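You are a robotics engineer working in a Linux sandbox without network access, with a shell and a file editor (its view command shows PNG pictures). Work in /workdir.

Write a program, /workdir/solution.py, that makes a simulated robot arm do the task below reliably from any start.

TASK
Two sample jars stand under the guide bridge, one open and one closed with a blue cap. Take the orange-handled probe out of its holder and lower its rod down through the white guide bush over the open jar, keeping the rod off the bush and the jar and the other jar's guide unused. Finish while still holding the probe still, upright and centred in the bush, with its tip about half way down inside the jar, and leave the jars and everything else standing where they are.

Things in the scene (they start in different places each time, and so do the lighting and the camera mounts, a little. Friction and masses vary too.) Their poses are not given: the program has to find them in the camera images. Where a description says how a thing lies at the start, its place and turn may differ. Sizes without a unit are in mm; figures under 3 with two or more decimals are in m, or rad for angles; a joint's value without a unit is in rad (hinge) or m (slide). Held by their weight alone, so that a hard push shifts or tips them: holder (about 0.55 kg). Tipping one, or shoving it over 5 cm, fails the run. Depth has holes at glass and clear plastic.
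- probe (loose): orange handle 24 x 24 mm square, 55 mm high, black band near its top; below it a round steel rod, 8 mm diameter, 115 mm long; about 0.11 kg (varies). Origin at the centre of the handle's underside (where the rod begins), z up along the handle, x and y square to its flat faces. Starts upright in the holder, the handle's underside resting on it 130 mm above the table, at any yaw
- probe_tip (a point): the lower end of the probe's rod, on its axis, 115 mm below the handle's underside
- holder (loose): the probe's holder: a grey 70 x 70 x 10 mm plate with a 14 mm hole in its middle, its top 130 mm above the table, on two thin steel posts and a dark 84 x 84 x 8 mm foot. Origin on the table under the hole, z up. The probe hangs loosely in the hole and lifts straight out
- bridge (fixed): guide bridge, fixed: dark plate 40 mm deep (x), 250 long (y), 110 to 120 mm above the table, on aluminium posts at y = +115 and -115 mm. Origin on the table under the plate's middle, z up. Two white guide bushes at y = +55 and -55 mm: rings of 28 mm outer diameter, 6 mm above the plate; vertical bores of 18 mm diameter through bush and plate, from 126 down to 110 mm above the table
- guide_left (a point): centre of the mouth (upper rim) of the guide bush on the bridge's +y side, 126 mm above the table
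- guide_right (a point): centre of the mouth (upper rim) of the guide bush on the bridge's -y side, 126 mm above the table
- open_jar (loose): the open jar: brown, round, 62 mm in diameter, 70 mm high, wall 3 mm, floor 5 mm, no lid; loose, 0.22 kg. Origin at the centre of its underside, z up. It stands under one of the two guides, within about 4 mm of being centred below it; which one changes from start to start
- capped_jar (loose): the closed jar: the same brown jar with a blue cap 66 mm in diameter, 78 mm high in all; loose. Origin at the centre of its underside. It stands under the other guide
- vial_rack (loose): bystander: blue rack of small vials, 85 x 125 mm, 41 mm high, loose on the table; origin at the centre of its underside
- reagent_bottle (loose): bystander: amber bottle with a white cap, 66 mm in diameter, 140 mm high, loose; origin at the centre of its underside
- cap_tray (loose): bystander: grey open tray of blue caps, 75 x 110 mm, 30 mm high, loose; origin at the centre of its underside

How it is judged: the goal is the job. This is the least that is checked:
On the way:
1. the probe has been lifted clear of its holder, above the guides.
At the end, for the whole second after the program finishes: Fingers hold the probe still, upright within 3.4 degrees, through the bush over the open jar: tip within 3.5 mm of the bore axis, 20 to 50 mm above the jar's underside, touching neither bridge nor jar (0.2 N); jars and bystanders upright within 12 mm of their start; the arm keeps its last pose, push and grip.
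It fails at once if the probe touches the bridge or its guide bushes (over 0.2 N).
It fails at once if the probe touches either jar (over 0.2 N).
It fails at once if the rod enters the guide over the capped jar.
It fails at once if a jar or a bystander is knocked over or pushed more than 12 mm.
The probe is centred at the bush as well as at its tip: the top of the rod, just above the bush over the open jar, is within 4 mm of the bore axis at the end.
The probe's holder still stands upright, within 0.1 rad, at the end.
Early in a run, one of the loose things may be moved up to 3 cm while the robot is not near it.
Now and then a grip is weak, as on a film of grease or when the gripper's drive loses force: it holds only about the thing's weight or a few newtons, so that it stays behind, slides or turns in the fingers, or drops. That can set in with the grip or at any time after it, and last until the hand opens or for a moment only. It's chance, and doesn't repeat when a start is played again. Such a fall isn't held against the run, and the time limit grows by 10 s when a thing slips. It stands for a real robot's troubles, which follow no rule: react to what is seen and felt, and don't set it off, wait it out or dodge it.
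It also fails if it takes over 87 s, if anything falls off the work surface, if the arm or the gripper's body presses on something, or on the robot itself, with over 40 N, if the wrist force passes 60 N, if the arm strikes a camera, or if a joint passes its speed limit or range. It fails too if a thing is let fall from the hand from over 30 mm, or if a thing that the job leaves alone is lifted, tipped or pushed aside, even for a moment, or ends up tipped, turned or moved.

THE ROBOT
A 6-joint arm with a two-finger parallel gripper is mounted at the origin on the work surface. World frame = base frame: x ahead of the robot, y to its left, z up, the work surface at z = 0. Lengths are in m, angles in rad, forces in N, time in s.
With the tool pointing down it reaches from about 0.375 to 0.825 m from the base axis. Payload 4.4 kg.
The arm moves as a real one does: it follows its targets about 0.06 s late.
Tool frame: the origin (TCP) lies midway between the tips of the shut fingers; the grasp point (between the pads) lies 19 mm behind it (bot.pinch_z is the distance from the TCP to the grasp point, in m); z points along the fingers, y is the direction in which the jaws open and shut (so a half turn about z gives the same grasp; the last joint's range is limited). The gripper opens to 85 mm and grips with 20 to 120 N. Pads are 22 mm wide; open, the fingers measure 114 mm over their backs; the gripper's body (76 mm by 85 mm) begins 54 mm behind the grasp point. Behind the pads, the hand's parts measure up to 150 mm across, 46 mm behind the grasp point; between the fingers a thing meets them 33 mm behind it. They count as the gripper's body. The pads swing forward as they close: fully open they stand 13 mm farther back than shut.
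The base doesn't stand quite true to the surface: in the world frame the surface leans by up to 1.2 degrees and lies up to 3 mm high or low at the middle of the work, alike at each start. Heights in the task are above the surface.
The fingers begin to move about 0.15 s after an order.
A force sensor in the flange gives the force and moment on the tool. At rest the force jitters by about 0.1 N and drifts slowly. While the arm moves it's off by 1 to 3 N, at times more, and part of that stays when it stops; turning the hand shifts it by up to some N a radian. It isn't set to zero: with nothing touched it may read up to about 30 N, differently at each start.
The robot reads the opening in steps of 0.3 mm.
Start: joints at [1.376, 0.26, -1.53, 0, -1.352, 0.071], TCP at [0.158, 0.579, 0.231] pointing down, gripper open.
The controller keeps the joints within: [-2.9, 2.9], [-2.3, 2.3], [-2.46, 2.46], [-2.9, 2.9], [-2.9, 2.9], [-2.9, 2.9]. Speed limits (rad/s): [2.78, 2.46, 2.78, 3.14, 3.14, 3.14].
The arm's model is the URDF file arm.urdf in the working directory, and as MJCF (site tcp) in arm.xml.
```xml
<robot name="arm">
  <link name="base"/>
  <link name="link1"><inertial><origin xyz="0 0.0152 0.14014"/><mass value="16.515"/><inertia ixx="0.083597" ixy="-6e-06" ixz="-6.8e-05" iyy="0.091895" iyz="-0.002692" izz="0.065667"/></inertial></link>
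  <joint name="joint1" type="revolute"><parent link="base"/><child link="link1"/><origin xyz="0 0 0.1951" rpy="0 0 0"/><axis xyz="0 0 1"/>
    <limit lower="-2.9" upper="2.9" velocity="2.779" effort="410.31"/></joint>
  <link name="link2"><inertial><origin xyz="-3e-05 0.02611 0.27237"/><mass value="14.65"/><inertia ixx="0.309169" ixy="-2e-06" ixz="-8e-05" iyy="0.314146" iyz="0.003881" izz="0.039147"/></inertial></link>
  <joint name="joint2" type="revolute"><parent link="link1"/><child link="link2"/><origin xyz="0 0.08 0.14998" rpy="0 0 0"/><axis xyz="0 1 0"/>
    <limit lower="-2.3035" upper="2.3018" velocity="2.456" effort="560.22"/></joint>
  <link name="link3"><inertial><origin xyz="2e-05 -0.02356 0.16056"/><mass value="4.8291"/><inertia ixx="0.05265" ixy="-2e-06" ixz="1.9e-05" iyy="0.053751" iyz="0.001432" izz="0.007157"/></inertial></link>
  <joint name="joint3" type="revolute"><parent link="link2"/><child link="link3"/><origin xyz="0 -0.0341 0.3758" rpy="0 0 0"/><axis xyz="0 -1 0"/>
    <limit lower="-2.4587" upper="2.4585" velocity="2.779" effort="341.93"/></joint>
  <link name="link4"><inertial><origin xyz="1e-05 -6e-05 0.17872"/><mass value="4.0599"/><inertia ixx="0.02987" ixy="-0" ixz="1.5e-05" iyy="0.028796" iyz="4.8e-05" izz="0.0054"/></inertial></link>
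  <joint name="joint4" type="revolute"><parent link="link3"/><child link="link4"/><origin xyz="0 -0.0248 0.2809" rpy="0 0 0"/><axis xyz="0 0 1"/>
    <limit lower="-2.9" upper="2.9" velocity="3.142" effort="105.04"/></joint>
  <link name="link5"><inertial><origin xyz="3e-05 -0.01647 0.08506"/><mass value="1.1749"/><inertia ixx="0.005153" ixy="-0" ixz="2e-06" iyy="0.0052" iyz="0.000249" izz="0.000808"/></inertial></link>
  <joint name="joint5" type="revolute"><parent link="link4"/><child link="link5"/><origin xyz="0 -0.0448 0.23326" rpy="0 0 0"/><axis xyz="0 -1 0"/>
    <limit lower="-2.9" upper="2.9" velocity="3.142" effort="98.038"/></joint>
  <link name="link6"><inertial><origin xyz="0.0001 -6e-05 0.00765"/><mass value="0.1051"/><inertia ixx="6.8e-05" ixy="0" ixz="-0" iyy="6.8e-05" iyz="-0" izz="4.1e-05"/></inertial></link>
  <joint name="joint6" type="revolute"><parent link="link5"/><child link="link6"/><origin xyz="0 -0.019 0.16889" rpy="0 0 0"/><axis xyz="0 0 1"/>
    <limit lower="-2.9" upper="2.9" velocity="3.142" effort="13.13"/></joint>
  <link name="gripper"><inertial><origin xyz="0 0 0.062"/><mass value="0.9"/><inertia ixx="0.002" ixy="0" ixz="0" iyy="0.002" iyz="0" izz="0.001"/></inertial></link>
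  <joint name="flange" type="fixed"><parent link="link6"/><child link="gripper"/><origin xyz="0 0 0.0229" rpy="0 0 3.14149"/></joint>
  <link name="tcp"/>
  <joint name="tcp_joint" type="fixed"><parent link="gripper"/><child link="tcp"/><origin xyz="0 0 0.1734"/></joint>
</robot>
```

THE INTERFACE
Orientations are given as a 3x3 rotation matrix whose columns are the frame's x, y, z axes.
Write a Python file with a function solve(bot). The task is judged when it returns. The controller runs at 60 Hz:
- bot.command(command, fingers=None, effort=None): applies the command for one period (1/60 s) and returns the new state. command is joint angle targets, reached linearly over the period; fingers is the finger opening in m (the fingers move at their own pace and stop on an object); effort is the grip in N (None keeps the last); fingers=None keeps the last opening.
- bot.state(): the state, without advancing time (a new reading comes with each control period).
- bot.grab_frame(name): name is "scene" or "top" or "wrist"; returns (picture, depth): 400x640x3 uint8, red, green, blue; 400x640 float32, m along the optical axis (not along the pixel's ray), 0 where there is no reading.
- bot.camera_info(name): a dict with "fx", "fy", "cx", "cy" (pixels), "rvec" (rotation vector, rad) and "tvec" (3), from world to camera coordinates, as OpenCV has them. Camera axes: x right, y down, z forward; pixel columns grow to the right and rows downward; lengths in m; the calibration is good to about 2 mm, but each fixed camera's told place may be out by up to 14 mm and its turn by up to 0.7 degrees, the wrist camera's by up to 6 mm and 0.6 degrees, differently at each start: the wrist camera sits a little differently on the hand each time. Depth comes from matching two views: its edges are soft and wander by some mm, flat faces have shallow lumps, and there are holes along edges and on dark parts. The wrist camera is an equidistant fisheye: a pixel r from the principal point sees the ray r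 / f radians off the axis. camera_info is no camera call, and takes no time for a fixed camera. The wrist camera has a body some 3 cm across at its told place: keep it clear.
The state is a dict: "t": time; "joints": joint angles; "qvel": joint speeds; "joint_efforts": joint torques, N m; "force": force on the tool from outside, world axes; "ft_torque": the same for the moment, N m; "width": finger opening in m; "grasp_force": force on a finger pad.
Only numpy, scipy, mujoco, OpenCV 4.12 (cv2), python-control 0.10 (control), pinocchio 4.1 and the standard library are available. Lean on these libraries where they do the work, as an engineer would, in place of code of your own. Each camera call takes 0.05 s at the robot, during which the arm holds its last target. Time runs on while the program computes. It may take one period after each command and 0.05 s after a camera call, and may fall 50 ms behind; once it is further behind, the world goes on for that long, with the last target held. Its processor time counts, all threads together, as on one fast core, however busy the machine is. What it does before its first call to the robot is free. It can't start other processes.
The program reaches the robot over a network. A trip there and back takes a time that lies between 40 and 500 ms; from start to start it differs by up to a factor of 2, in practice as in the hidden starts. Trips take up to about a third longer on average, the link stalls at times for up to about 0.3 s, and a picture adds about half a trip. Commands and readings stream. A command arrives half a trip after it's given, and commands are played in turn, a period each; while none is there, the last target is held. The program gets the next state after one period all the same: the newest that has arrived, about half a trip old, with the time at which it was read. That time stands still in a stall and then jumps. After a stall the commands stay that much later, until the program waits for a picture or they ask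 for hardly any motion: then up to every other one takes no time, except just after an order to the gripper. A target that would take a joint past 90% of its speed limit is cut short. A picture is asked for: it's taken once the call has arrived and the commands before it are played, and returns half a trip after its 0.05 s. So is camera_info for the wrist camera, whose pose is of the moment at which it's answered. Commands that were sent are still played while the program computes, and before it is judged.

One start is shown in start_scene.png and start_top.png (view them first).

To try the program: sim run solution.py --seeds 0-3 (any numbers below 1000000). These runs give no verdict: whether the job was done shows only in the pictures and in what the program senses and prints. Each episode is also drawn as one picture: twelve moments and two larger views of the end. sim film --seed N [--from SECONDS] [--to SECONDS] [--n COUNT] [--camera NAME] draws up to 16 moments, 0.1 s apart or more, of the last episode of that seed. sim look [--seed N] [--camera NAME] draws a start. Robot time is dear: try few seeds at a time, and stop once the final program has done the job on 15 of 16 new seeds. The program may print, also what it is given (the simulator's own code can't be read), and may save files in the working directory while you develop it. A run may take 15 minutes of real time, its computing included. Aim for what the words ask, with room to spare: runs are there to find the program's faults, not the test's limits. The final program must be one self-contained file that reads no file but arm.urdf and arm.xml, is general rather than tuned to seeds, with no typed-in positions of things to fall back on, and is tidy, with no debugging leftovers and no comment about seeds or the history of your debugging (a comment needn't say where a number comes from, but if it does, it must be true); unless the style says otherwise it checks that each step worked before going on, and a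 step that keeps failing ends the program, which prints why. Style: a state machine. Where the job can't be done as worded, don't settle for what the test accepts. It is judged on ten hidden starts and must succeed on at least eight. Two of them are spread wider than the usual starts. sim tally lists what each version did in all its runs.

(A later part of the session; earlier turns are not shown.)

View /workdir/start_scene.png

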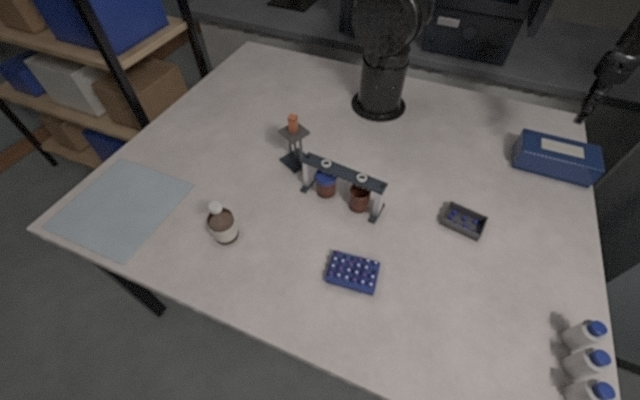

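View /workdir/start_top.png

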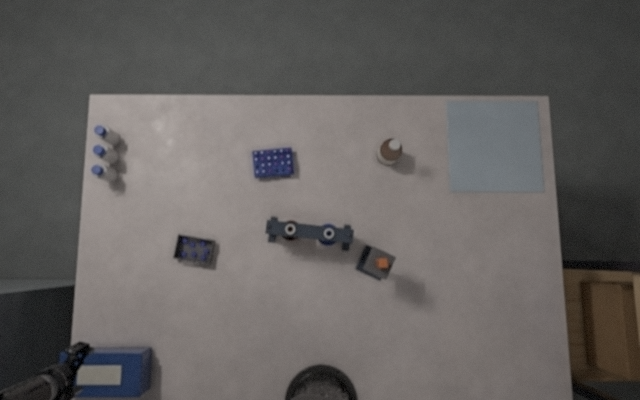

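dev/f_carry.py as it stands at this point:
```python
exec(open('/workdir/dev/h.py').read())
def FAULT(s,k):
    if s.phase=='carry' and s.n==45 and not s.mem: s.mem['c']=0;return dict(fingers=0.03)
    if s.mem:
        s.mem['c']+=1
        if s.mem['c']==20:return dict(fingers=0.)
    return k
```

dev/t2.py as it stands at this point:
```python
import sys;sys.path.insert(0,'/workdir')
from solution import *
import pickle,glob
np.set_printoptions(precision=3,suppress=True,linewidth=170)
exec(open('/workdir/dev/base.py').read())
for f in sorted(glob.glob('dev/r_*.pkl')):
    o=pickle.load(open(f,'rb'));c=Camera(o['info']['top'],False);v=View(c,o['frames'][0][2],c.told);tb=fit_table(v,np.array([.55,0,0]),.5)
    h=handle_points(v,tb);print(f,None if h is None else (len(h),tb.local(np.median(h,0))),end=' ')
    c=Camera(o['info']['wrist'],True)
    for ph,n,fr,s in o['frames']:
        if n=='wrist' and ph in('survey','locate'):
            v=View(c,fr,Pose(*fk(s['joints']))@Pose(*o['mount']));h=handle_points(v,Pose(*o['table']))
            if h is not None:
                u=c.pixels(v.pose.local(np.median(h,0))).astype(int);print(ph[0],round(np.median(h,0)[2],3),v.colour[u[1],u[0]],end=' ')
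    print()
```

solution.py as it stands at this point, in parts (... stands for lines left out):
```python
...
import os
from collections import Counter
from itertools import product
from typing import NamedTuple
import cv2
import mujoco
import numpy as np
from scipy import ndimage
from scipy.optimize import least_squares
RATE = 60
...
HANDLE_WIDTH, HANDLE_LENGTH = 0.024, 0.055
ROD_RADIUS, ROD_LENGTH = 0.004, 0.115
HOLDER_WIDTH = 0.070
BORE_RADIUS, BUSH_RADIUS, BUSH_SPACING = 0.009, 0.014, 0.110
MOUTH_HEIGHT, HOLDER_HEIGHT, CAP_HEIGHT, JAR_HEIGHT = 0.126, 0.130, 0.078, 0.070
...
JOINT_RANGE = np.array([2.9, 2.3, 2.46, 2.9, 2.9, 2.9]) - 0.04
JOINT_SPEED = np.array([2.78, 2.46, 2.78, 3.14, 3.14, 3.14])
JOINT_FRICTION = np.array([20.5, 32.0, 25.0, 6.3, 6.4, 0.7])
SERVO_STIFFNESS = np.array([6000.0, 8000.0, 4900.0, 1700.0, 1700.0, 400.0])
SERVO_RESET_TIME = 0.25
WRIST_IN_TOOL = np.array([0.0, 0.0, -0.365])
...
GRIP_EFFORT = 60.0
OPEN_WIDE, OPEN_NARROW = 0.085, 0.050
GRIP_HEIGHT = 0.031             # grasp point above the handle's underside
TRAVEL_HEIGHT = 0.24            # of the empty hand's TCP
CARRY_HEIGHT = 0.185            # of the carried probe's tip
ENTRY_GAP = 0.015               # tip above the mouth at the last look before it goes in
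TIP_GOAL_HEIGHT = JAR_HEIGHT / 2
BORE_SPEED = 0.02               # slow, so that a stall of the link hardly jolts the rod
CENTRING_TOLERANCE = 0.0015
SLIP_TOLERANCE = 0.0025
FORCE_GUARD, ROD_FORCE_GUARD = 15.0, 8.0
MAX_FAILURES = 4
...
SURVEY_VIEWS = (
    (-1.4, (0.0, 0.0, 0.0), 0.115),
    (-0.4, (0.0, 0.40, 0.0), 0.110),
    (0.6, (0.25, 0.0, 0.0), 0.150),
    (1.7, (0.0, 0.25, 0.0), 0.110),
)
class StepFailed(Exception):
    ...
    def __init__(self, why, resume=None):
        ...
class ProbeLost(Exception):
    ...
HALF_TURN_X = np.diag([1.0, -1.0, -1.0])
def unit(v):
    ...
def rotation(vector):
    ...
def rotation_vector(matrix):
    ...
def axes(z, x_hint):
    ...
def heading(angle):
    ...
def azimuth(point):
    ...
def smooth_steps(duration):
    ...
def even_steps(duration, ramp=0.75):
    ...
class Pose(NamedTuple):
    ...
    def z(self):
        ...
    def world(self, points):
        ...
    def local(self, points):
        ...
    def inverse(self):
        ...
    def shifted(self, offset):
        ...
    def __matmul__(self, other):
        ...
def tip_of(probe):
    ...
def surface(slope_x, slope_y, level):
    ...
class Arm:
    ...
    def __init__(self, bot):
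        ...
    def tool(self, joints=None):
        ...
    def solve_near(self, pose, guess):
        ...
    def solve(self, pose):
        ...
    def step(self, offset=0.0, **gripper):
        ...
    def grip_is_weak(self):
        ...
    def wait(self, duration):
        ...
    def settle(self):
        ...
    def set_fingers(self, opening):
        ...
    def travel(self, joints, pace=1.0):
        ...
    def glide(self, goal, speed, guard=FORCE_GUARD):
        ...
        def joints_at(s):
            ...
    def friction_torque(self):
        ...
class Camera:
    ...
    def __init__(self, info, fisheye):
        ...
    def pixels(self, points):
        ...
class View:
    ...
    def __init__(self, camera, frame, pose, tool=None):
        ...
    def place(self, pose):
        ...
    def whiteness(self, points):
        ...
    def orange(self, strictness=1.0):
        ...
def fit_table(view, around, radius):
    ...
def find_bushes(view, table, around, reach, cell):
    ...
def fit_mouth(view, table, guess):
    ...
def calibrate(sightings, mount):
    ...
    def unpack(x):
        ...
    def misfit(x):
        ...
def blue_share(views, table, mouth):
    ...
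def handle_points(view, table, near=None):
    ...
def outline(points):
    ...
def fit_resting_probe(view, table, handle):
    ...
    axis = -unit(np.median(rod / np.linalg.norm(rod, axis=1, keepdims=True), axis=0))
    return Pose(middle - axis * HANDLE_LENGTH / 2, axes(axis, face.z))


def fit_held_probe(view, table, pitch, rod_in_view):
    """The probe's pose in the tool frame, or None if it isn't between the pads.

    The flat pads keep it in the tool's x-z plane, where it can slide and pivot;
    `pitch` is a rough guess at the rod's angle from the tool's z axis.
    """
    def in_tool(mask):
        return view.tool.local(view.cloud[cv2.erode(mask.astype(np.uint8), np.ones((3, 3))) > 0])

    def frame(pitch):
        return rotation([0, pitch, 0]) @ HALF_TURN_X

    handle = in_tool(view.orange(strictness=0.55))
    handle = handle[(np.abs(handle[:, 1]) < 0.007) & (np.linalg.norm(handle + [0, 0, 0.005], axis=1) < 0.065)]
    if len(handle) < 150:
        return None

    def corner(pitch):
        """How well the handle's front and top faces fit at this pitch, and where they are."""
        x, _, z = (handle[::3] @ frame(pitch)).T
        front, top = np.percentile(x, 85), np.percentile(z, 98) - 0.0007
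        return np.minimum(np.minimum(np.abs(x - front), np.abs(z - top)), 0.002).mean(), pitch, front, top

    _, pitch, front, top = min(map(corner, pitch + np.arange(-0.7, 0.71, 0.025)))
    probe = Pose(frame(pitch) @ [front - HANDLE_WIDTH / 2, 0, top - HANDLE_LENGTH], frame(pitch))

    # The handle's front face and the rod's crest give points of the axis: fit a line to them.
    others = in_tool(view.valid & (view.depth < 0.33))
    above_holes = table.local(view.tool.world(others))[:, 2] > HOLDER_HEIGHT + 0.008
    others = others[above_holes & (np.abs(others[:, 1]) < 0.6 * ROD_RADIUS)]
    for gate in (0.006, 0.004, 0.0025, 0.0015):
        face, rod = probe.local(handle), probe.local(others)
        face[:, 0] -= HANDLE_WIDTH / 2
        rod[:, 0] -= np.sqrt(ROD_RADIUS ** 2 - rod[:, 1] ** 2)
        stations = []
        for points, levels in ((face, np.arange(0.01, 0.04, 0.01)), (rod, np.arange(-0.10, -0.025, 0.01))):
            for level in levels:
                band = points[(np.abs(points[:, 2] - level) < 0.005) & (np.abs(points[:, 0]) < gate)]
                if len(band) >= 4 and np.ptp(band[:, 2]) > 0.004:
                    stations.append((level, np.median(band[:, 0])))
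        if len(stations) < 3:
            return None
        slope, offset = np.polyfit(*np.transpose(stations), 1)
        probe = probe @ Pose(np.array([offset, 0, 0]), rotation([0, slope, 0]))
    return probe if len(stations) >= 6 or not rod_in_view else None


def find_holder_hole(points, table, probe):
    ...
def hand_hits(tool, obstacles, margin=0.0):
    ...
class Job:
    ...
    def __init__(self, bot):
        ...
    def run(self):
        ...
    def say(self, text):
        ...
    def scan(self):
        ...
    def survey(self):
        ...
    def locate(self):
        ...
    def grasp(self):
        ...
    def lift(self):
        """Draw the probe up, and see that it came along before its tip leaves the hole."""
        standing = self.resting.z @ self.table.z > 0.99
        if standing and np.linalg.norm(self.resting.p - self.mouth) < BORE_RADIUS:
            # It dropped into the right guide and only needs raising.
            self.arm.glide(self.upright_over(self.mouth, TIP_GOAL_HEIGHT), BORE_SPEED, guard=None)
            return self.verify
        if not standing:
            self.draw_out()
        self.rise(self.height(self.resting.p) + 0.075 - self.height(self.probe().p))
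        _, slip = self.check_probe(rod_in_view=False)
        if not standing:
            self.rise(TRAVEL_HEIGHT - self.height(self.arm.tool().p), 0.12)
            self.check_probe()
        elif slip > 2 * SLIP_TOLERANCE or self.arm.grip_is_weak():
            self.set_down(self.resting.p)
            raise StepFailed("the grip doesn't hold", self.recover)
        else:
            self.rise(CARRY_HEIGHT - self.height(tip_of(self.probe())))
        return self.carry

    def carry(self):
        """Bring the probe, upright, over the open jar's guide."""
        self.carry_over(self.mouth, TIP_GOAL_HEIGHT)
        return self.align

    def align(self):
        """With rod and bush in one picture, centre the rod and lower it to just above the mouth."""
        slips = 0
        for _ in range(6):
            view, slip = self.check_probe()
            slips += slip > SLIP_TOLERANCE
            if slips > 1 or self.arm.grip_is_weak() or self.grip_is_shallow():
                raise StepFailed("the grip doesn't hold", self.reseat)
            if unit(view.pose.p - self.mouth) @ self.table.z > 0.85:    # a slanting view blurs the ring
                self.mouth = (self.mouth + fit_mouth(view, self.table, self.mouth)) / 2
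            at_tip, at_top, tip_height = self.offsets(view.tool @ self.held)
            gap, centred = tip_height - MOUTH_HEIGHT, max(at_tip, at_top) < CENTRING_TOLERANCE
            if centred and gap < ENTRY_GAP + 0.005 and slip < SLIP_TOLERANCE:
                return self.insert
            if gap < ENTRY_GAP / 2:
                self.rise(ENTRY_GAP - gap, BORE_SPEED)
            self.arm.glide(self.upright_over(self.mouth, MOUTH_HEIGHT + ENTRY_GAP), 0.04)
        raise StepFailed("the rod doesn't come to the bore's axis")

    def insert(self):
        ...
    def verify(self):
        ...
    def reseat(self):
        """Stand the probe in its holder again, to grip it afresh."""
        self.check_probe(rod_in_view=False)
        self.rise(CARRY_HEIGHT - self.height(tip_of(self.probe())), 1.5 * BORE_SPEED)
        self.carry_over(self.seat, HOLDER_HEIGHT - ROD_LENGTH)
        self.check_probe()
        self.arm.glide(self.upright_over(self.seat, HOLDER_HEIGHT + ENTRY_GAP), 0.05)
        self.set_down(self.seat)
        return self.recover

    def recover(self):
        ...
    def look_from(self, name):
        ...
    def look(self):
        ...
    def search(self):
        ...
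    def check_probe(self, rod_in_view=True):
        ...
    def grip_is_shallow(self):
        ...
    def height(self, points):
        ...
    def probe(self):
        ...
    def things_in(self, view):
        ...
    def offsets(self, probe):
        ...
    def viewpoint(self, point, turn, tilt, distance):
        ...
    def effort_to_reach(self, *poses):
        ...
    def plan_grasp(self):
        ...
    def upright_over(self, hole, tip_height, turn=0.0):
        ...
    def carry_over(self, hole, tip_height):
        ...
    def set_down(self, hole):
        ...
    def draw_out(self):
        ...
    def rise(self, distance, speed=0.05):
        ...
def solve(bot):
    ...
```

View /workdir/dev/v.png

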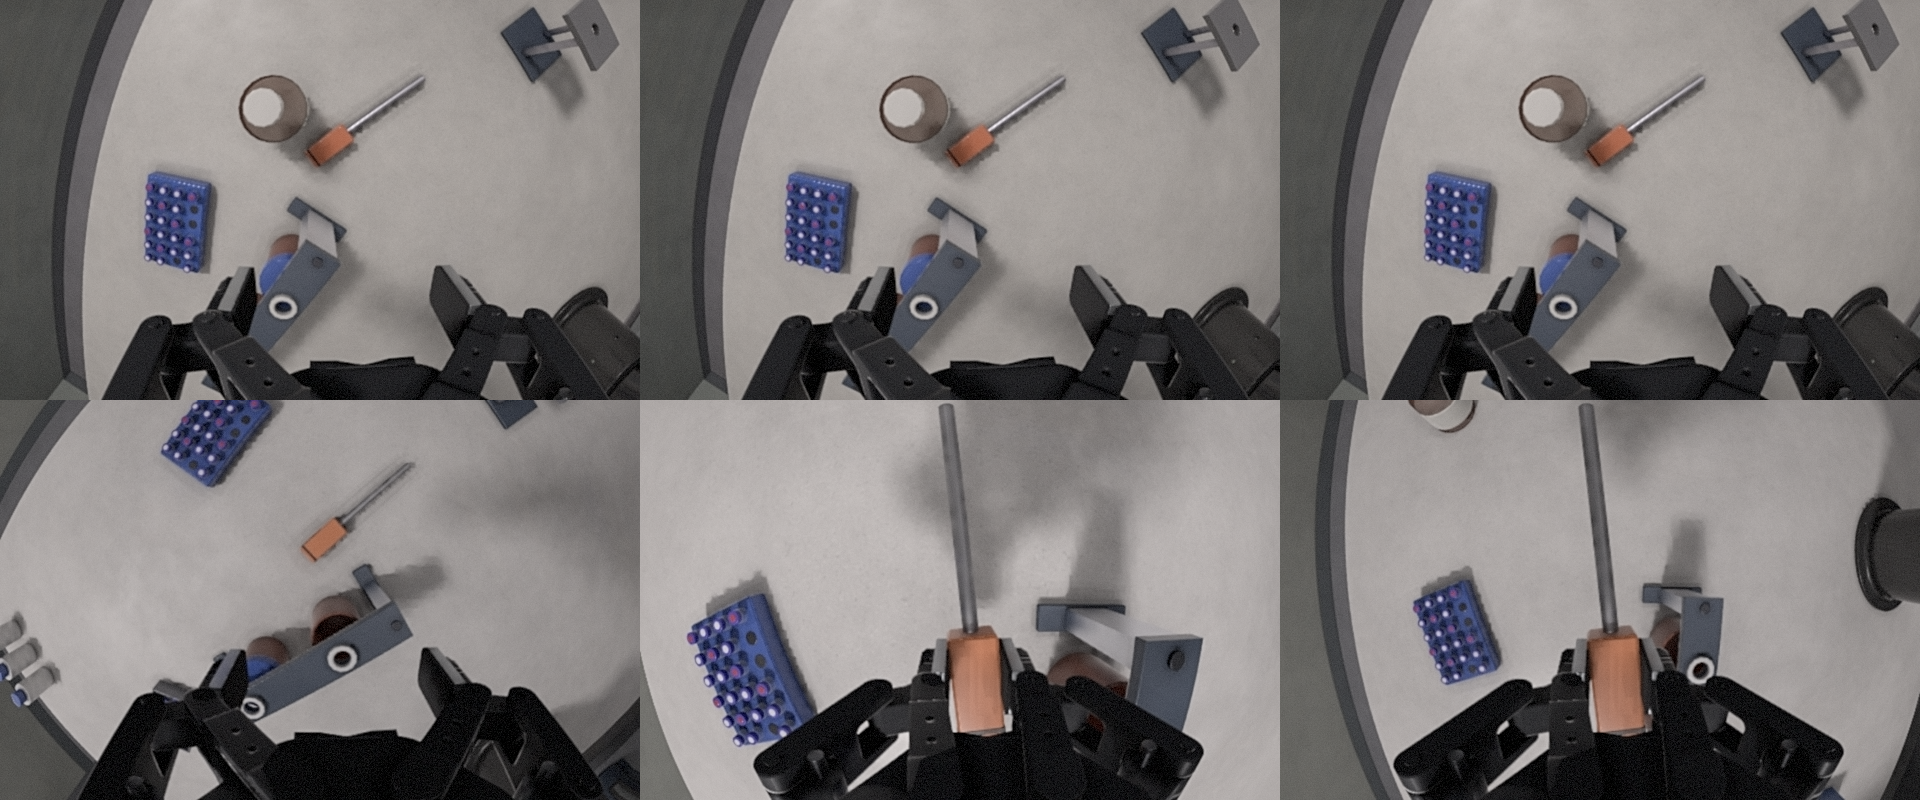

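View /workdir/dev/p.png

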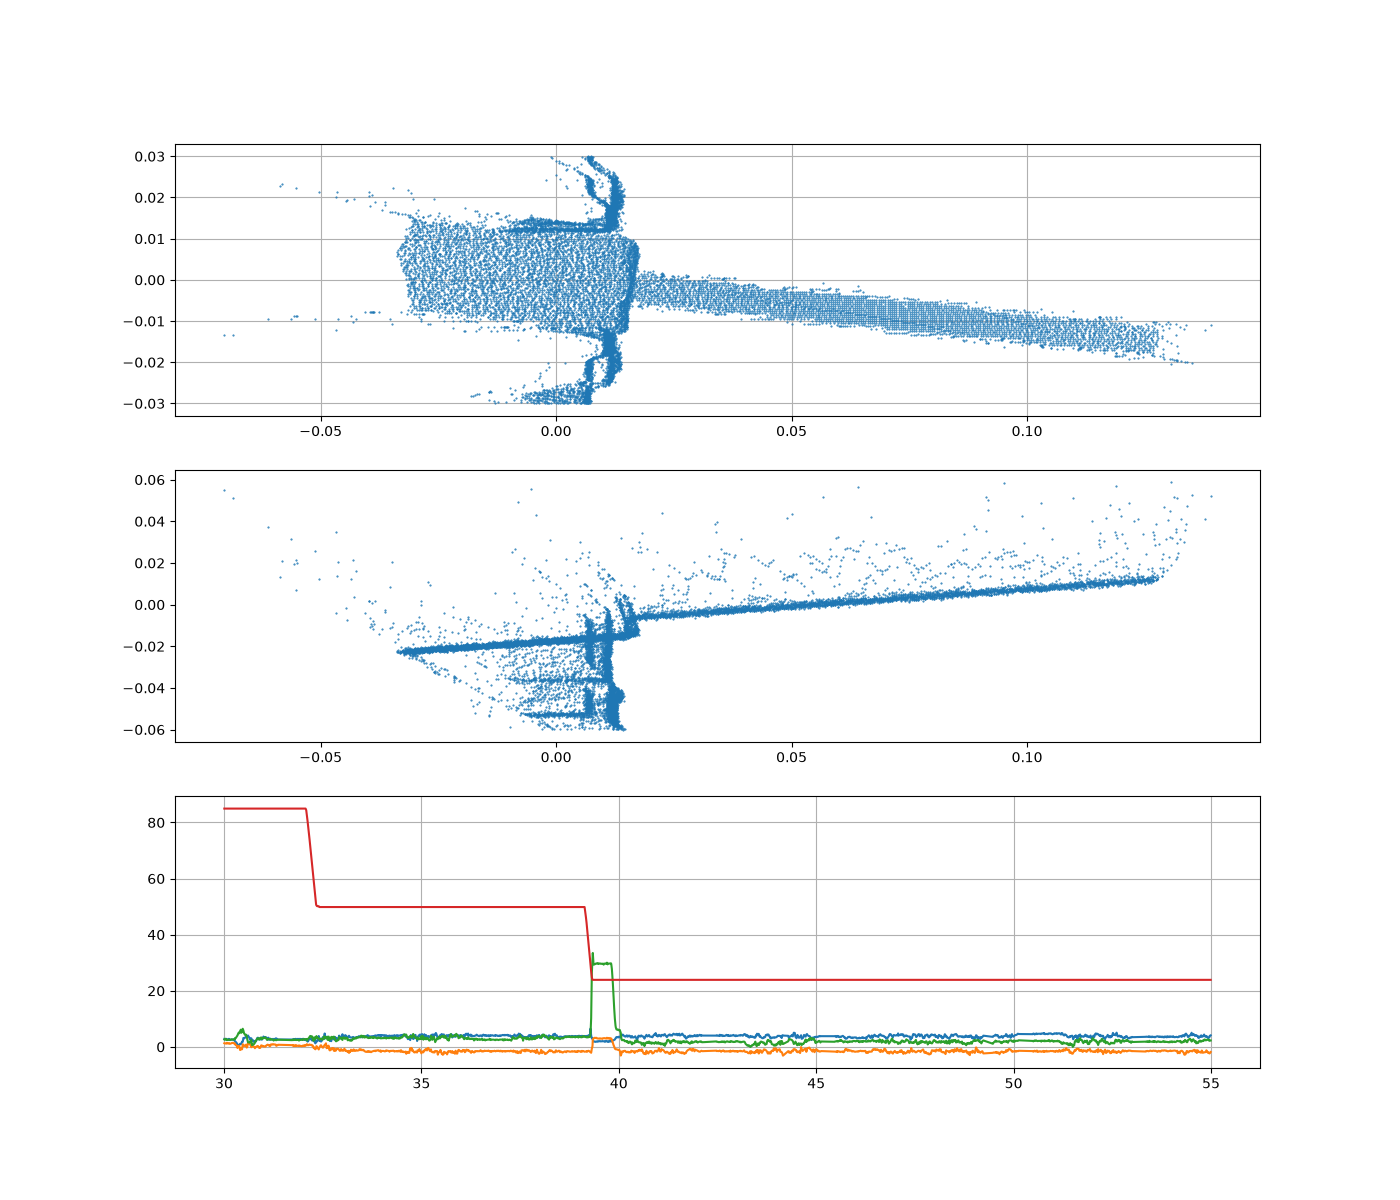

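```bash
cd /workdir; python - <<'E'
s=open('solution.py').read()
def R(a,b):
    global s
    assert a in s,a
    s=s.replace(a,b)
def between(a,b,new):
    global s
    i=s.index(a);j=s.index(b,i);s=s[:i]+new+s[j:]
between("    # The handle's front face and the rod's crest","        stations = []",'''    others = in_tool(view.valid & (view.depth < 0.33))
    others = others[table.local(view.tool.world(others))[:, 2] > HOLDER_HEIGHT + 0.008]
    rod_levels = np.arange(-0.10, -0.025, 0.01)

    # A handle caught askew shows in the rod running out of that plane.
    x, y, z = probe.local(others).T
    on_rod = (np.abs(x - ROD_RADIUS) < 0.005) & (np.abs(y) < 0.01 - 0.25 * z)
    bands = [(level, y[on_rod & (np.abs(z - level) < 0.005)]) for level in rod_levels]
    stations = [(level, np.median(band)) for level, band in bands if len(band) >= 8]
    if len(stations) >= 5:
        slope, offset = np.polyfit(*np.transpose(stations), 1)
        if abs(offset - slope * ROD_LENGTH) > 0.002:
            probe = probe @ Pose(np.array([0, offset, 0]), rotation([-slope, 0, 0]))

    # The handle's front face and the rod's crest give points of the axis: fit a line to them.
    for gate in (0.006, 0.004, 0.0025, 0.0015):
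        face, rod = probe.local(handle), probe.local(others)
        rod = rod[np.abs(rod[:, 1]) < 0.6 * ROD_RADIUS]
        face[:, 0] -= HANDLE_WIDTH / 2
        rod[:, 0] -= np.sqrt(ROD_RADIUS ** 2 - rod[:, 1] ** 2)
''')
R("(rod, np.arange(-0.10, -0.025, 0.01))","(rod, rod_levels)")
R("The flat pads keep it in","As a rule the flat pads keep it in")
R("0.12)\n            self.check_probe()\n","0.12)\n")
R('''guide."""
        self.carry_over''','''guide."""
        self.check_probe()
        self.carry_over''')
open('solution.py','w').write(s)
E
cat > dev/t7.py <<'E'
import pickle,glob
src=open('solution.py').read().replace("        if abs(offset - slope * ROD_LENGTH)","        print('y %.1f/%.1f'%(offset*1e3,(offset-slope*ROD_LENGTH)*1e3),end=' ')\n        if abs(offset - slope * ROD_LENGTH)")
__file__='/workdir/solution.py';exec(src)
for f in sorted(glob.glob('dev/r_*.pkl')):
    o=pickle.load(open(f,'rb'))
    class B:
        state=lambda s:o['frames'][0][3];camera_info=lambda s,n:o['info'][n]
    j=Job(B());j.mount=Pose(*o['mount']);j.table=Pose(*o['table']);print(f,end=' ')
    for x in ([x for x in o['frames'] if x[0]=='align'] if '45582' not in f else o['frames'][-1:]):
        T=j.arm.tool(x[3]['joints']);v=View(j.cameras['wrist'],x[2],T@j.mount,T);h=fit_held_probe(v,j.table,0 if x[0]=='align' else 1.4,True);print((tip_of(h)*1e3).round(1),end='; ')
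    print()
E
python dev/t7.py
```

```text
dev/r_11429.pkl 
dev/r_32780.pkl y 0.8/0.1 [ -0.6   0.  126.7]; y 1.0/-0.3 [ -1.1   0.  126.6]; y 1.0/0.1 [ -1.1   0.  126.8]; 
dev/r_33166.pkl y 0.8/0.4 [ -0.6   0.  128.4]; y 0.4/0.3 [ -0.9   0.  128.5]; y 0.2/0.8 [ -0.9   0.  128.5]; y 0.4/0.1 [ -0.7   0.  128.5]; y 0.2/0.7 [ -0.9   0.  128.6]; 
dev/r_33893.pkl y 0.8/0.2 [ -0.5   0.  126.6]; y 1.3/-0.3 [ -0.5   0.  126.6]; 
dev/r_44684.pkl y 0.6/1.0 [ -0.2   0.  127.2]; y 1.0/-0.1 [ -0.5   0.  127.2]; y 1.0/0.3 [ -0.2   0.  127.2]; 
dev/r_45582.pkl y 2.8/16.0 [135.5 -16.   17. ]; 
dev/r_47276.pkl y -0.4/1.2 [ -0.2   0.  126.6]; y 0.6/0.2 [ -0.7   0.  126.8]; 
dev/r_5440.pkl y 0.2/0.6 [ -0.5   0.  126.6]; y 0.7/0.6 [ -0.7   0.  126.7];
```

```bash
cd /workdir; python - <<'E'
s=open('solution.py').read()
a="        if abs(offset - slope * ROD_LENGTH) > 0.002:\n"
assert a in s
s=s.replace(a,"        noise = 0.003 if pitch < 0.25 else 0.001    # larger with the rod seen nearly end-on\n        if abs(offset - slope * ROD_LENGTH) > noise:\n")
open('solution.py','w').write(s)
E
sim run dev/f_carry.py --seeds 24-26 | grep -v 'printed\|drawn'; md5sum solution.py; sim run solution.py --seeds 200-207 > dev/final1.txt; grep -v 'printed\|s\] [a-z]*$' dev/final1.txt
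```

```text
seed 24: ran (37.96 s, 0.57 s of it while the program computed)
  peaks (forces smoothed over 0.04 s; joint_speed as a share of its limit): {'wrist_N': 14.12, 'joint_speed': 0.52}
    [ 12.1 s] open guide at [0.4543 0.1215 0.1273]; the views agree within 0.6 mm
    [ 28.6 s] carry failed: the fingers closed on nothing
    [ 32.6 s] grasp failed: there is no free grasp within reach
    [ 33.7 s] grasp failed: there is no free grasp within reach
    [ 35.3 s] grasp failed: there is no free grasp within reach
    [ 36.5 s] grasp failed: there is no free grasp within reach
    [ 36.5 s] giving up: grasp failed 4 times
    key 45582 scan@0.1 survey@0.6 locate@12.1 grasp@14.6 lift@19.9 carry@26.7 recover@28.6 locate@30.4 grasp@32.6 recover@32.6 locate@32.8 grasp@33.7 recover@33.7 locate@33.9 grasp@35.2 recover@35.3 locate@35.5 grasp@36.4
    (x-0.5 z12.5 tip-0.6 F58) (x-0.4 z12.4 tip-0.3 F58)
    blue [0.9, 0.0] normal [-0.0044 -0.0071  1.    ] lvl 0.0013 mount [ 0.0718 -0.0093 -0.1426] max off in bore 0.00
seed 25: ran (67.68 s, 0.52 s of it while the program computed)
  peaks (forces smoothed over 0.04 s; joint_speed as a share of its limit): {'wrist_N': 10.19, 'joint_speed': 0.52}
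    [ 13.4 s] open guide at [0.4355 0.2142 0.1284]; the views agree within 0.5 mm
    [ 30.7 s] carry failed: the fingers closed on nothing
    [ 47.2 s] the probe's tip has moved 2.9 mm in the hand
    [ 66.1 s] done: tip 34.8 mm above the table and 0.2 mm off the axis
    key 33803 scan@0.1 survey@0.6 locate@13.4 grasp@16.2 lift@22.1 carry@28.8 recover@30.7 locate@32.6 grasp@34.8 lift@44.1 carry@49.7 align@54.4 insert@57.5 verify@62.2 insert@62.6 verify@65.7
    (x-0.2 z11.8 tip0.0 F59) (x-0.1 z11.8 tip-0.5 F59) (x15.1 z14.4 tip97.6 F59) (x14.9 z14.1 tip97.6 F59) (x15.1 z14.2 tip97.8 F59) (x15.3 z14.3 tip98.0 F59) (x15.3 z14.4 tip97.8 F59) (x15.3 z14.5 tip97.9 F59)
    blue [0.0, 0.92] normal [-0.0041 -0.0071  1.    ] lvl 0.0014 mount [ 0.0792 -0.0104 -0.1407] max off in bore 0.97
seed 26: ran (38.06 s, 0.46 s of it while the program computed)
  peaks (forces smoothed over 0.04 s; joint_speed as a share of its limit): {'wrist_N': 12.31, 'joint_speed': 0.52}
    [ 12.0 s] open guide at [0.5845 0.0198 0.1273]; the views agree within 0.6 mm
    [ 27.8 s] carry failed: the fingers closed on nothing
    [ 31.5 s] grasp failed: there is no free grasp within reach
    [ 33.2 s] grasp failed: there is no free grasp within reach
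    [ 34.8 s] grasp failed: there is no free grasp within reach
    [ 36.6 s] grasp failed: there is no free grasp within reach
    [ 36.6 s] giving up: grasp failed 4 times
    key 31717 scan@0.2 survey@0.6 locate@12.0 grasp@14.4 lift@19.7 carry@25.8 recover@27.8 locate@29.0 grasp@31.5 recover@31.5 locate@31.7 grasp@33.2 recover@33.2 locate@33.4 grasp@34.8 recover@34.8 locate@35.1 grasp@36.6
    (x0.2 z11.9 tip0.2 F59) (x0.3 z11.9 tip0.2 F59)
    blue [0.92, 0.0] normal [-0.0036 -0.007   1.    ] lvl 0.0013 mount [ 0.0801 -0.0135 -0.14  ] max off in bore 0.00
3 run
5c09cf560771c29288a54f7c3af021cb  solution.py
seed 200: ran (45.14 s, 0.37 s of it while the program computed)
  peaks (forces smoothed over 0.04 s; joint_speed as a share of its limit): {'wrist_N': 13.11, 'joint_speed': 0.52}
    [ 12.8 s] open guide at [0.6626 0.204  0.1293]; the views agree within 0.5 mm
    [ 43.6 s] done: tip 35.0 mm above the table and 0.2 mm off the axis
seed 201: ran (40.27 s, 0.33 s of it while the program computed)
  peaks (forces smoothed over 0.04 s; joint_speed as a share of its limit): {'wrist_N': 13.08, 'joint_speed': 0.52}
    [ 11.1 s] open guide at [0.6243 0.0883 0.128 ]; the views agree within 0.7 mm
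    [ 38.8 s] done: tip 35.0 mm above the table and 0.2 mm off the axis
seed 202: ran (41.48 s, 0.32 s of it while the program computed)
  peaks (forces smoothed over 0.04 s; joint_speed as a share of its limit): {'wrist_N': 13.58, 'joint_speed': 0.52}
    [ 12.0 s] open guide at [0.4623 0.1694 0.128 ]; the views agree within 0.6 mm
    [ 40.0 s] done: tip 34.8 mm above the table and 0.4 mm off the axis
seed 203: ran (41.3 s, 0.25 s of it while the program computed)
  peaks (forces smoothed over 0.04 s; joint_speed as a share of its limit): {'wrist_N': 13.98, 'joint_speed': 0.52}
    [ 11.2 s] open guide at [0.5128 0.2538 0.1288]; the views agree within 0.5 mm
    [ 39.8 s] done: tip 34.8 mm above the table and 0.4 mm off the axis
seed 204: ran (41.2 s, 0.33 s of it while the program computed)
  peaks (forces smoothed over 0.04 s; joint_speed as a share of its limit): {'wrist_N': 11.64, 'joint_speed': 0.52}
    [ 11.9 s] open guide at [0.6311 0.0051 0.1274]; the views agree within 0.4 mm
    [ 39.7 s] done: tip 34.8 mm above the table and 0.4 mm off the axis
seed 205: ran (42.19 s, 0.36 s of it while the program computed)
  peaks (forces smoothed over 0.04 s; joint_speed as a share of its limit): {'wrist_N': 10.44, 'joint_speed': 0.52}
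    [ 12.2 s] open guide at [0.5113 0.0215 0.1269]; the views agree within 0.5 mm
    [ 40.7 s] done: tip 34.9 mm above the table and 0.1 mm off the axis
seed 206: ran (41.46 s, 0.36 s of it while the program computed)
  peaks (forces smoothed over 0.04 s; joint_speed as a share of its limit): {'wrist_N': 12.56, 'joint_speed': 0.52}
    [ 11.7 s] open guide at [0.7089 0.0856 0.1289]; the views agree within 0.6 mm
    [ 40.0 s] done: tip 34.9 mm above the table and 0.1 mm off the axis
seed 207: ran (44.64 s, 0.23 s of it while the program computed)
  peaks (forces smoothed over 0.04 s; joint_speed as a share of its limit): {'wrist_N': 9.43, 'joint_speed': 0.52}
    [ 13.3 s] open guide at [0.5124 0.0944 0.1279]; the views agree within 0.6 mm
    [ 43.1 s] done: tip 34.8 mm above the table and 0.1 mm off the axis
seed 200 drawn, picture: /workdir/pics/film_54_200.png
seed 201 drawn, picture: /workdir/pics/film_54_201.png
seed 202 drawn, picture: /workdir/pics/film_54_202.png
seed 203 drawn, picture: /workdir/pics/film_54_203.png
seed 204 drawn, picture: /workdir/pics/film_54_204.png
seed 205 drawn, picture: /workdir/pics/film_54_205.png
seed 206 drawn, picture: /workdir/pics/film_54_206.png
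seed 207 drawn, picture: /workdir/pics/film_54_207.png
8 run
```

```bash
cd /workdir; sim run solution.py --seeds 208-215 > dev/final2.txt; grep -v 'printed\|drawn\|s\] [a-z]*$' dev/final2.txt; python - <<'E'
import re,cv2,numpy as np
F=re.findall(r'picture: (\S+)',open('dev/final1.txt').read()+open('dev/final2.txt').read());print(len(F))
I=[cv2.imread(f) for f in F]
A=[cv2.resize(i[835:985,240:390],None,fx=3,fy=3,interpolation=cv2.INTER_CUBIC) for i in I]
cv2.imwrite('dev/v.png',np.vstack([np.hstack(A[k:k+4]) for k in range(0,len(A),4)]))
A=[cv2.resize(np.hstack([i[40:200,50:270],i[490:650,950:1170]]),None,fx=1.1,fy=1.1) for i in I]
cv2.imwrite('dev/p.png',np.vstack([np.hstack(A[k:k+4]) for k in range(0,len(A),4)]))
E
sim tally | tail -40; python -m pyflakes solution.py; awk 'length>120' solution.py; md5sum solution.py
```

View /workdir/dev/v.png

View /workdir/dev/p.png

```text
seed 208: ran (43.7 s, 0.28 s of it while the program computed)
  peaks (forces smoothed over 0.04 s; joint_speed as a share of its limit): {'wrist_N': 12.54, 'joint_speed': 0.52}
    [ 12.4 s] open guide at [ 0.6363 -0.0131  0.1269]; the views agree within 0.6 mm
    [ 42.2 s] done: tip 34.8 mm above the table and 0.5 mm off the axis
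seed 209: ran (44.04 s, 0.31 s of it while the program computed)
  peaks (forces smoothed over 0.04 s; joint_speed as a share of its limit): {'wrist_N': 11.51, 'joint_speed': 0.52}
    [ 12.6 s] open guide at [ 0.5658 -0.0497  0.1269]; the views agree within 0.5 mm
    [ 42.5 s] done: tip 35.0 mm above the table and 0.1 mm off the axis
seed 210: ran (41.1 s, 0.29 s of it while the program computed)
  peaks (forces smoothed over 0.04 s; joint_speed as a share of its limit): {'wrist_N': 13.21, 'joint_speed': 0.52}
    [ 11.8 s] open guide at [0.4986 0.2965 0.1292]; the views agree within 0.4 mm
    [ 39.6 s] done: tip 34.9 mm above the table and 0.2 mm off the axis
seed 211: ran (39.89 s, 0.33 s of it while the program computed)
  peaks (forces smoothed over 0.04 s; joint_speed as a share of its limit): {'wrist_N': 11.98, 'joint_speed': 0.52}
    [ 10.9 s] open guide at [ 0.6559 -0.0241  0.1276]; the views agree within 0.5 mm
    [ 38.4 s] done: tip 34.8 mm above the table and 0.4 mm off the axis
seed 212: ran (40.68 s, 0.19 s of it while the program computed)
  peaks (forces smoothed over 0.04 s; joint_speed as a share of its limit): {'wrist_N': 12.76, 'joint_speed': 0.53}
    [ 11.4 s] open guide at [ 0.4583 -0.0665  0.1257]; the views agree within 0.6 mm
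    [ 39.2 s] done: tip 35.0 mm above the table and 0.4 mm off the axis
seed 213: ran (39.3 s, 0.34 s of it while the program computed)
  peaks (forces smoothed over 0.04 s; joint_speed as a share of its limit): {'wrist_N': 11.29, 'joint_speed': 0.52}
    [ 10.9 s] open guide at [0.6261 0.0057 0.1272]; the views agree within 0.5 mm
    [ 37.8 s] done: tip 34.9 mm above the table and 0.1 mm off the axis
seed 214: ran (44.47 s, 0.35 s of it while the program computed)
  peaks (forces smoothed over 0.04 s; joint_speed as a share of its limit): {'wrist_N': 18.29, 'joint_speed': 0.53}
    [ 13.3 s] open guide at [0.5556 0.0596 0.1272]; the views agree within 0.6 mm
    [ 42.9 s] done: tip 34.9 mm above the table and 0.3 mm off the axis
seed 215: ran (59.53 s, 0.31 s of it while the program computed)
  peaks (forces smoothed over 0.04 s; joint_speed as a share of its limit): {'wrist_N': 12.63, 'joint_speed': 0.52}
    [ 12.1 s] open guide at [0.6664 0.021  0.1275]; the views agree within 0.4 mm
    [ 22.4 s] lift failed: the fingers closed on nothing
    [ 58.0 s] done: tip 34.9 mm above the table and 0.1 mm off the axis
8 run
16
version 1, dev/e1.py: 2 runs, on seeds 0-1; peak wrist force 0 N, highest fall 0 mm, largest shift of a thing to be left alone 0 mm
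version 2, dev/e2.py: 3 runs, on seeds 0-2; peak wrist force 3 N, highest fall 0 mm, largest shift of a thing to be left alone 0 mm
version 3, dev/e3.py: 3 runs, on seeds 0-2; peak wrist force 16 N, highest fall 0 mm, largest shift of a thing to be left alone 0 mm
version 4, dev/h.py: 16 runs, on seeds 0-11,100-103; peak wrist force 18 N, highest fall 0 mm, largest shift of a thing to be left alone 0 mm
version 5, dev/f_carry.py: 15 runs, on seeds 12-16,23-26; peak wrist force 26 N, highest fall 167 mm, largest shift of a thing to be left alone 1 mm
version 6, dev/f_lift.py: 2 runs, on seeds 17,21; peak wrist force 15 N, highest fall 14 mm, largest shift of a thing to be left alone 0 mm
version 7, dev/f_ins.py: 2 runs, on seeds 18; peak wrist force 14 N, highest fall 53 mm, largest shift of a thing to be left alone 0 mm
version 8, dev/f_slide.py: 1 runs, on seeds 19; peak wrist force 14 N, highest fall 0 mm, largest shift of a thing to be left alone 0 mm
version 9, dev/f_weak.py: 2 runs, on seeds 20,22; peak wrist force 15 N, highest fall 0 mm, largest shift of a thing to be left alone 0 mm
version 10, solution.py as it stands: 16 runs, on seeds 200-215; peak wrist force 18 N, highest fall 0 mm, largest shift of a thing to be left alone 0 mm
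5c09cf560771c29288a54f7c3af021cb  solution.py
```

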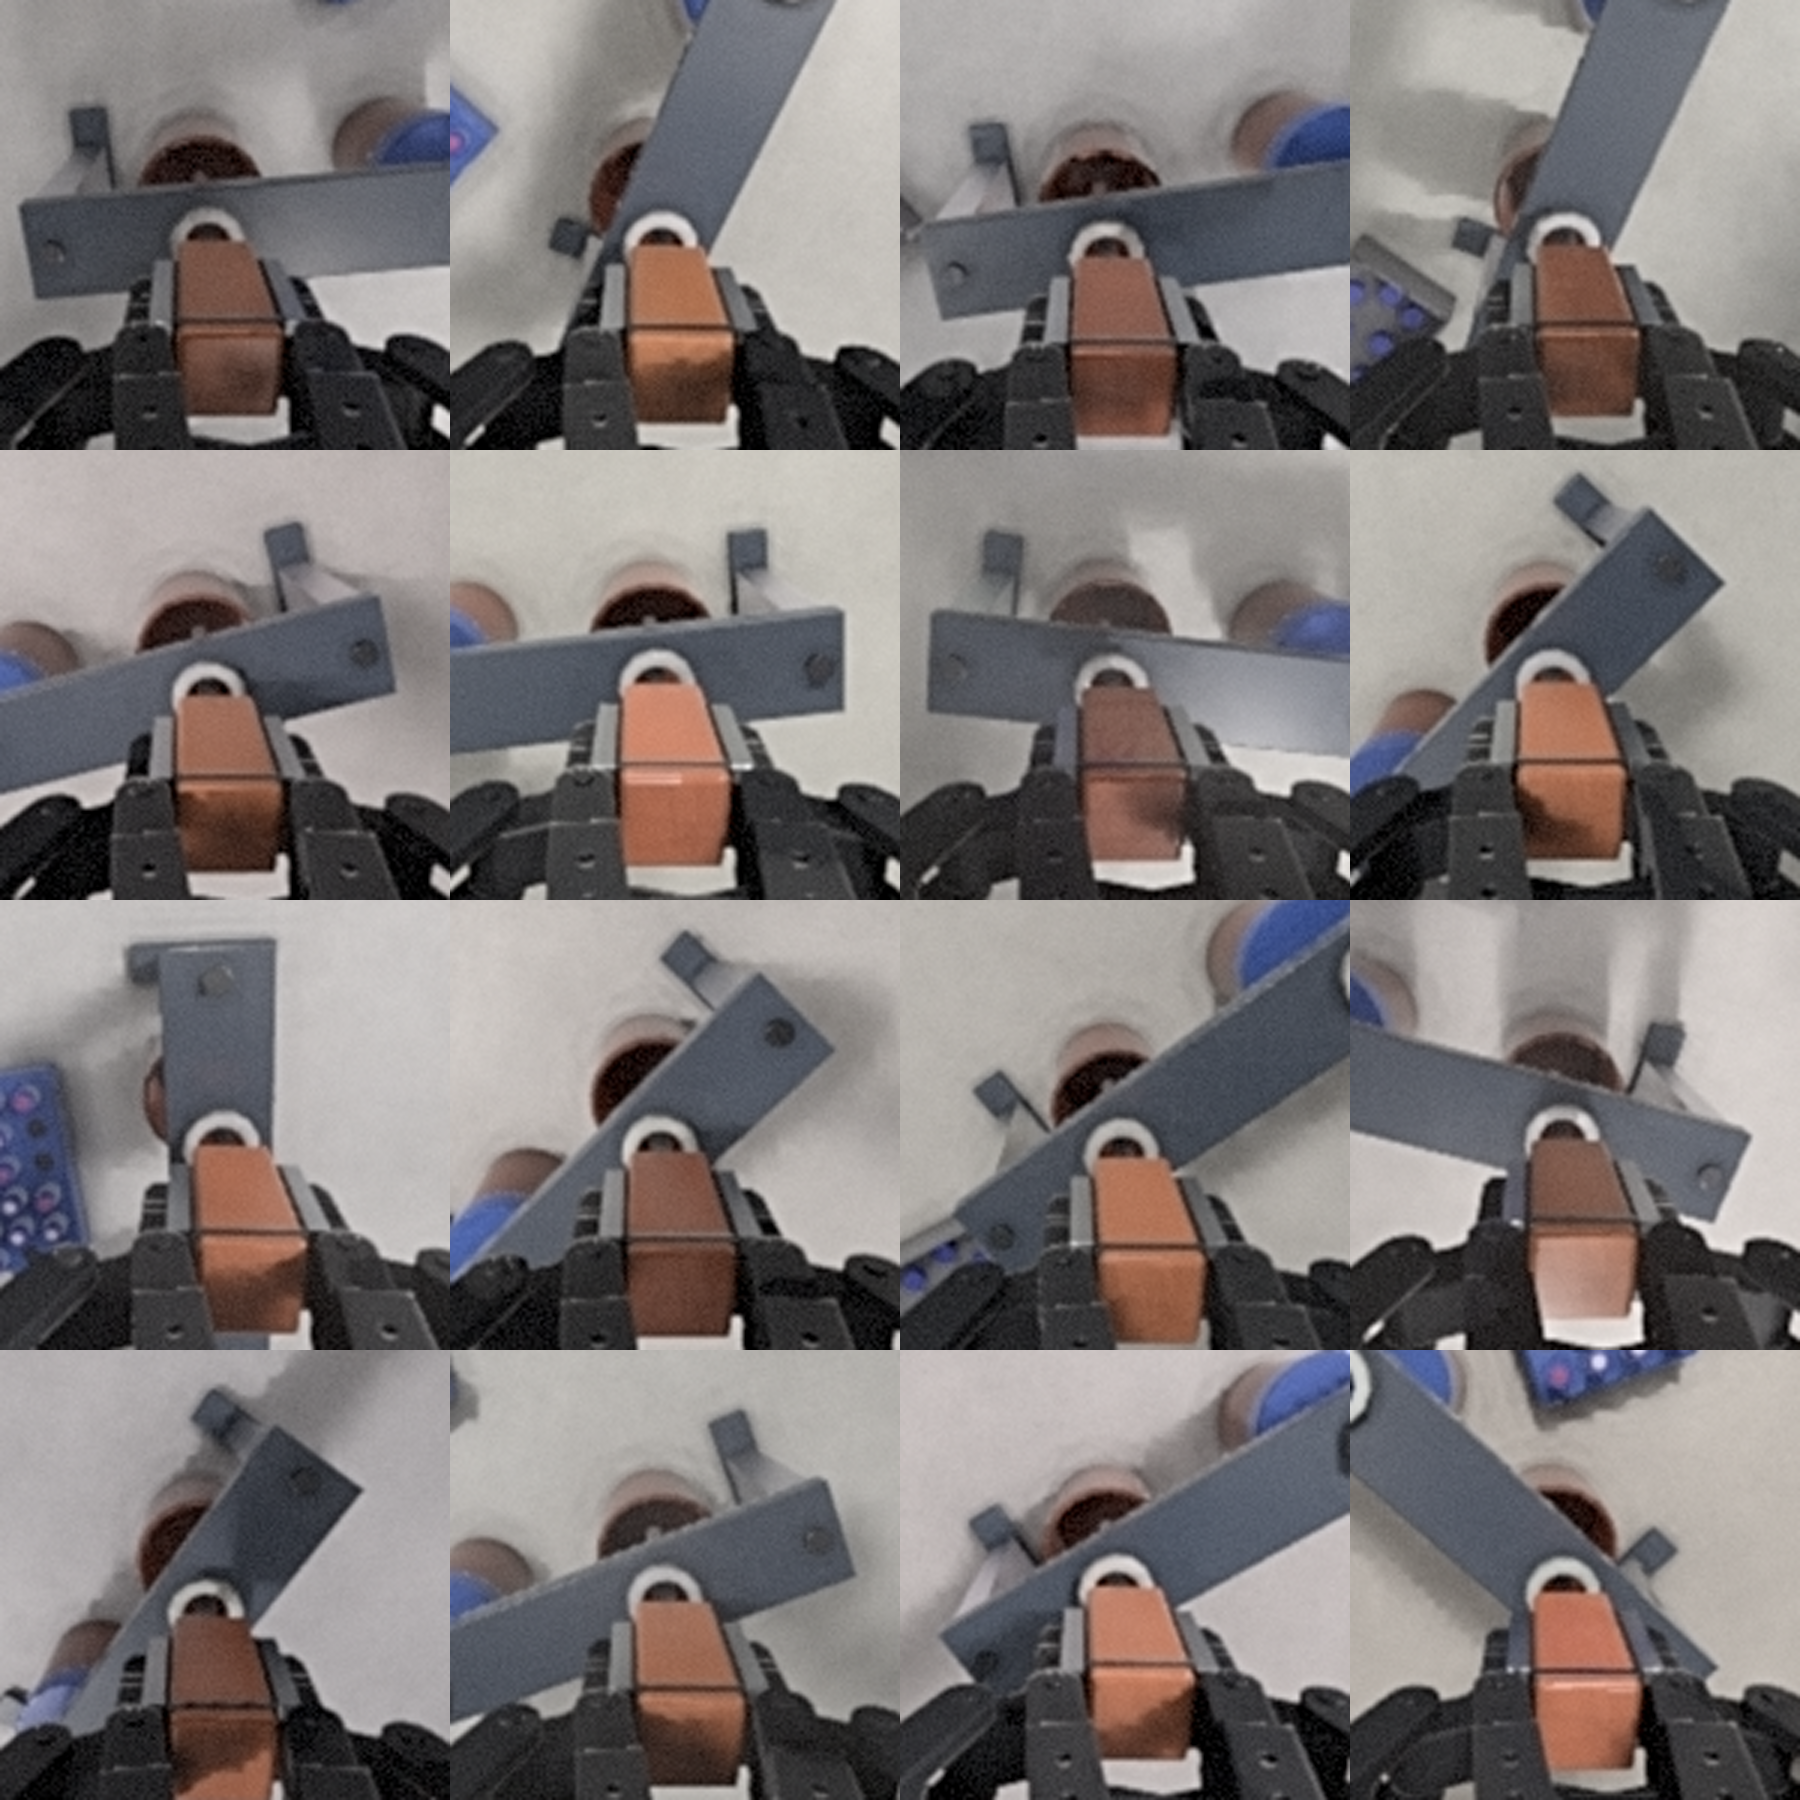

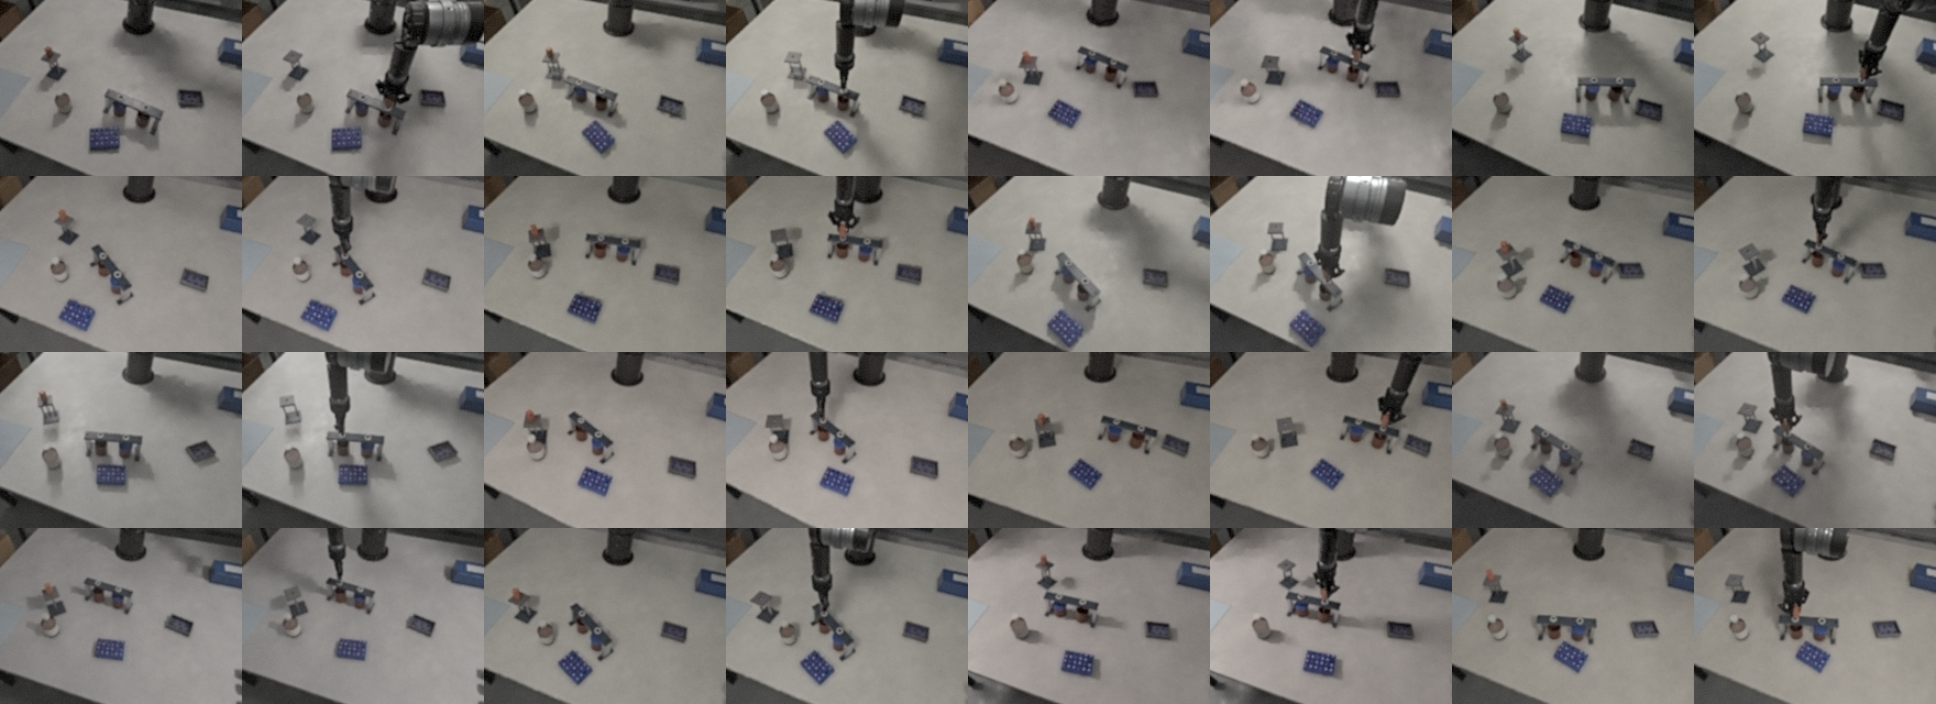

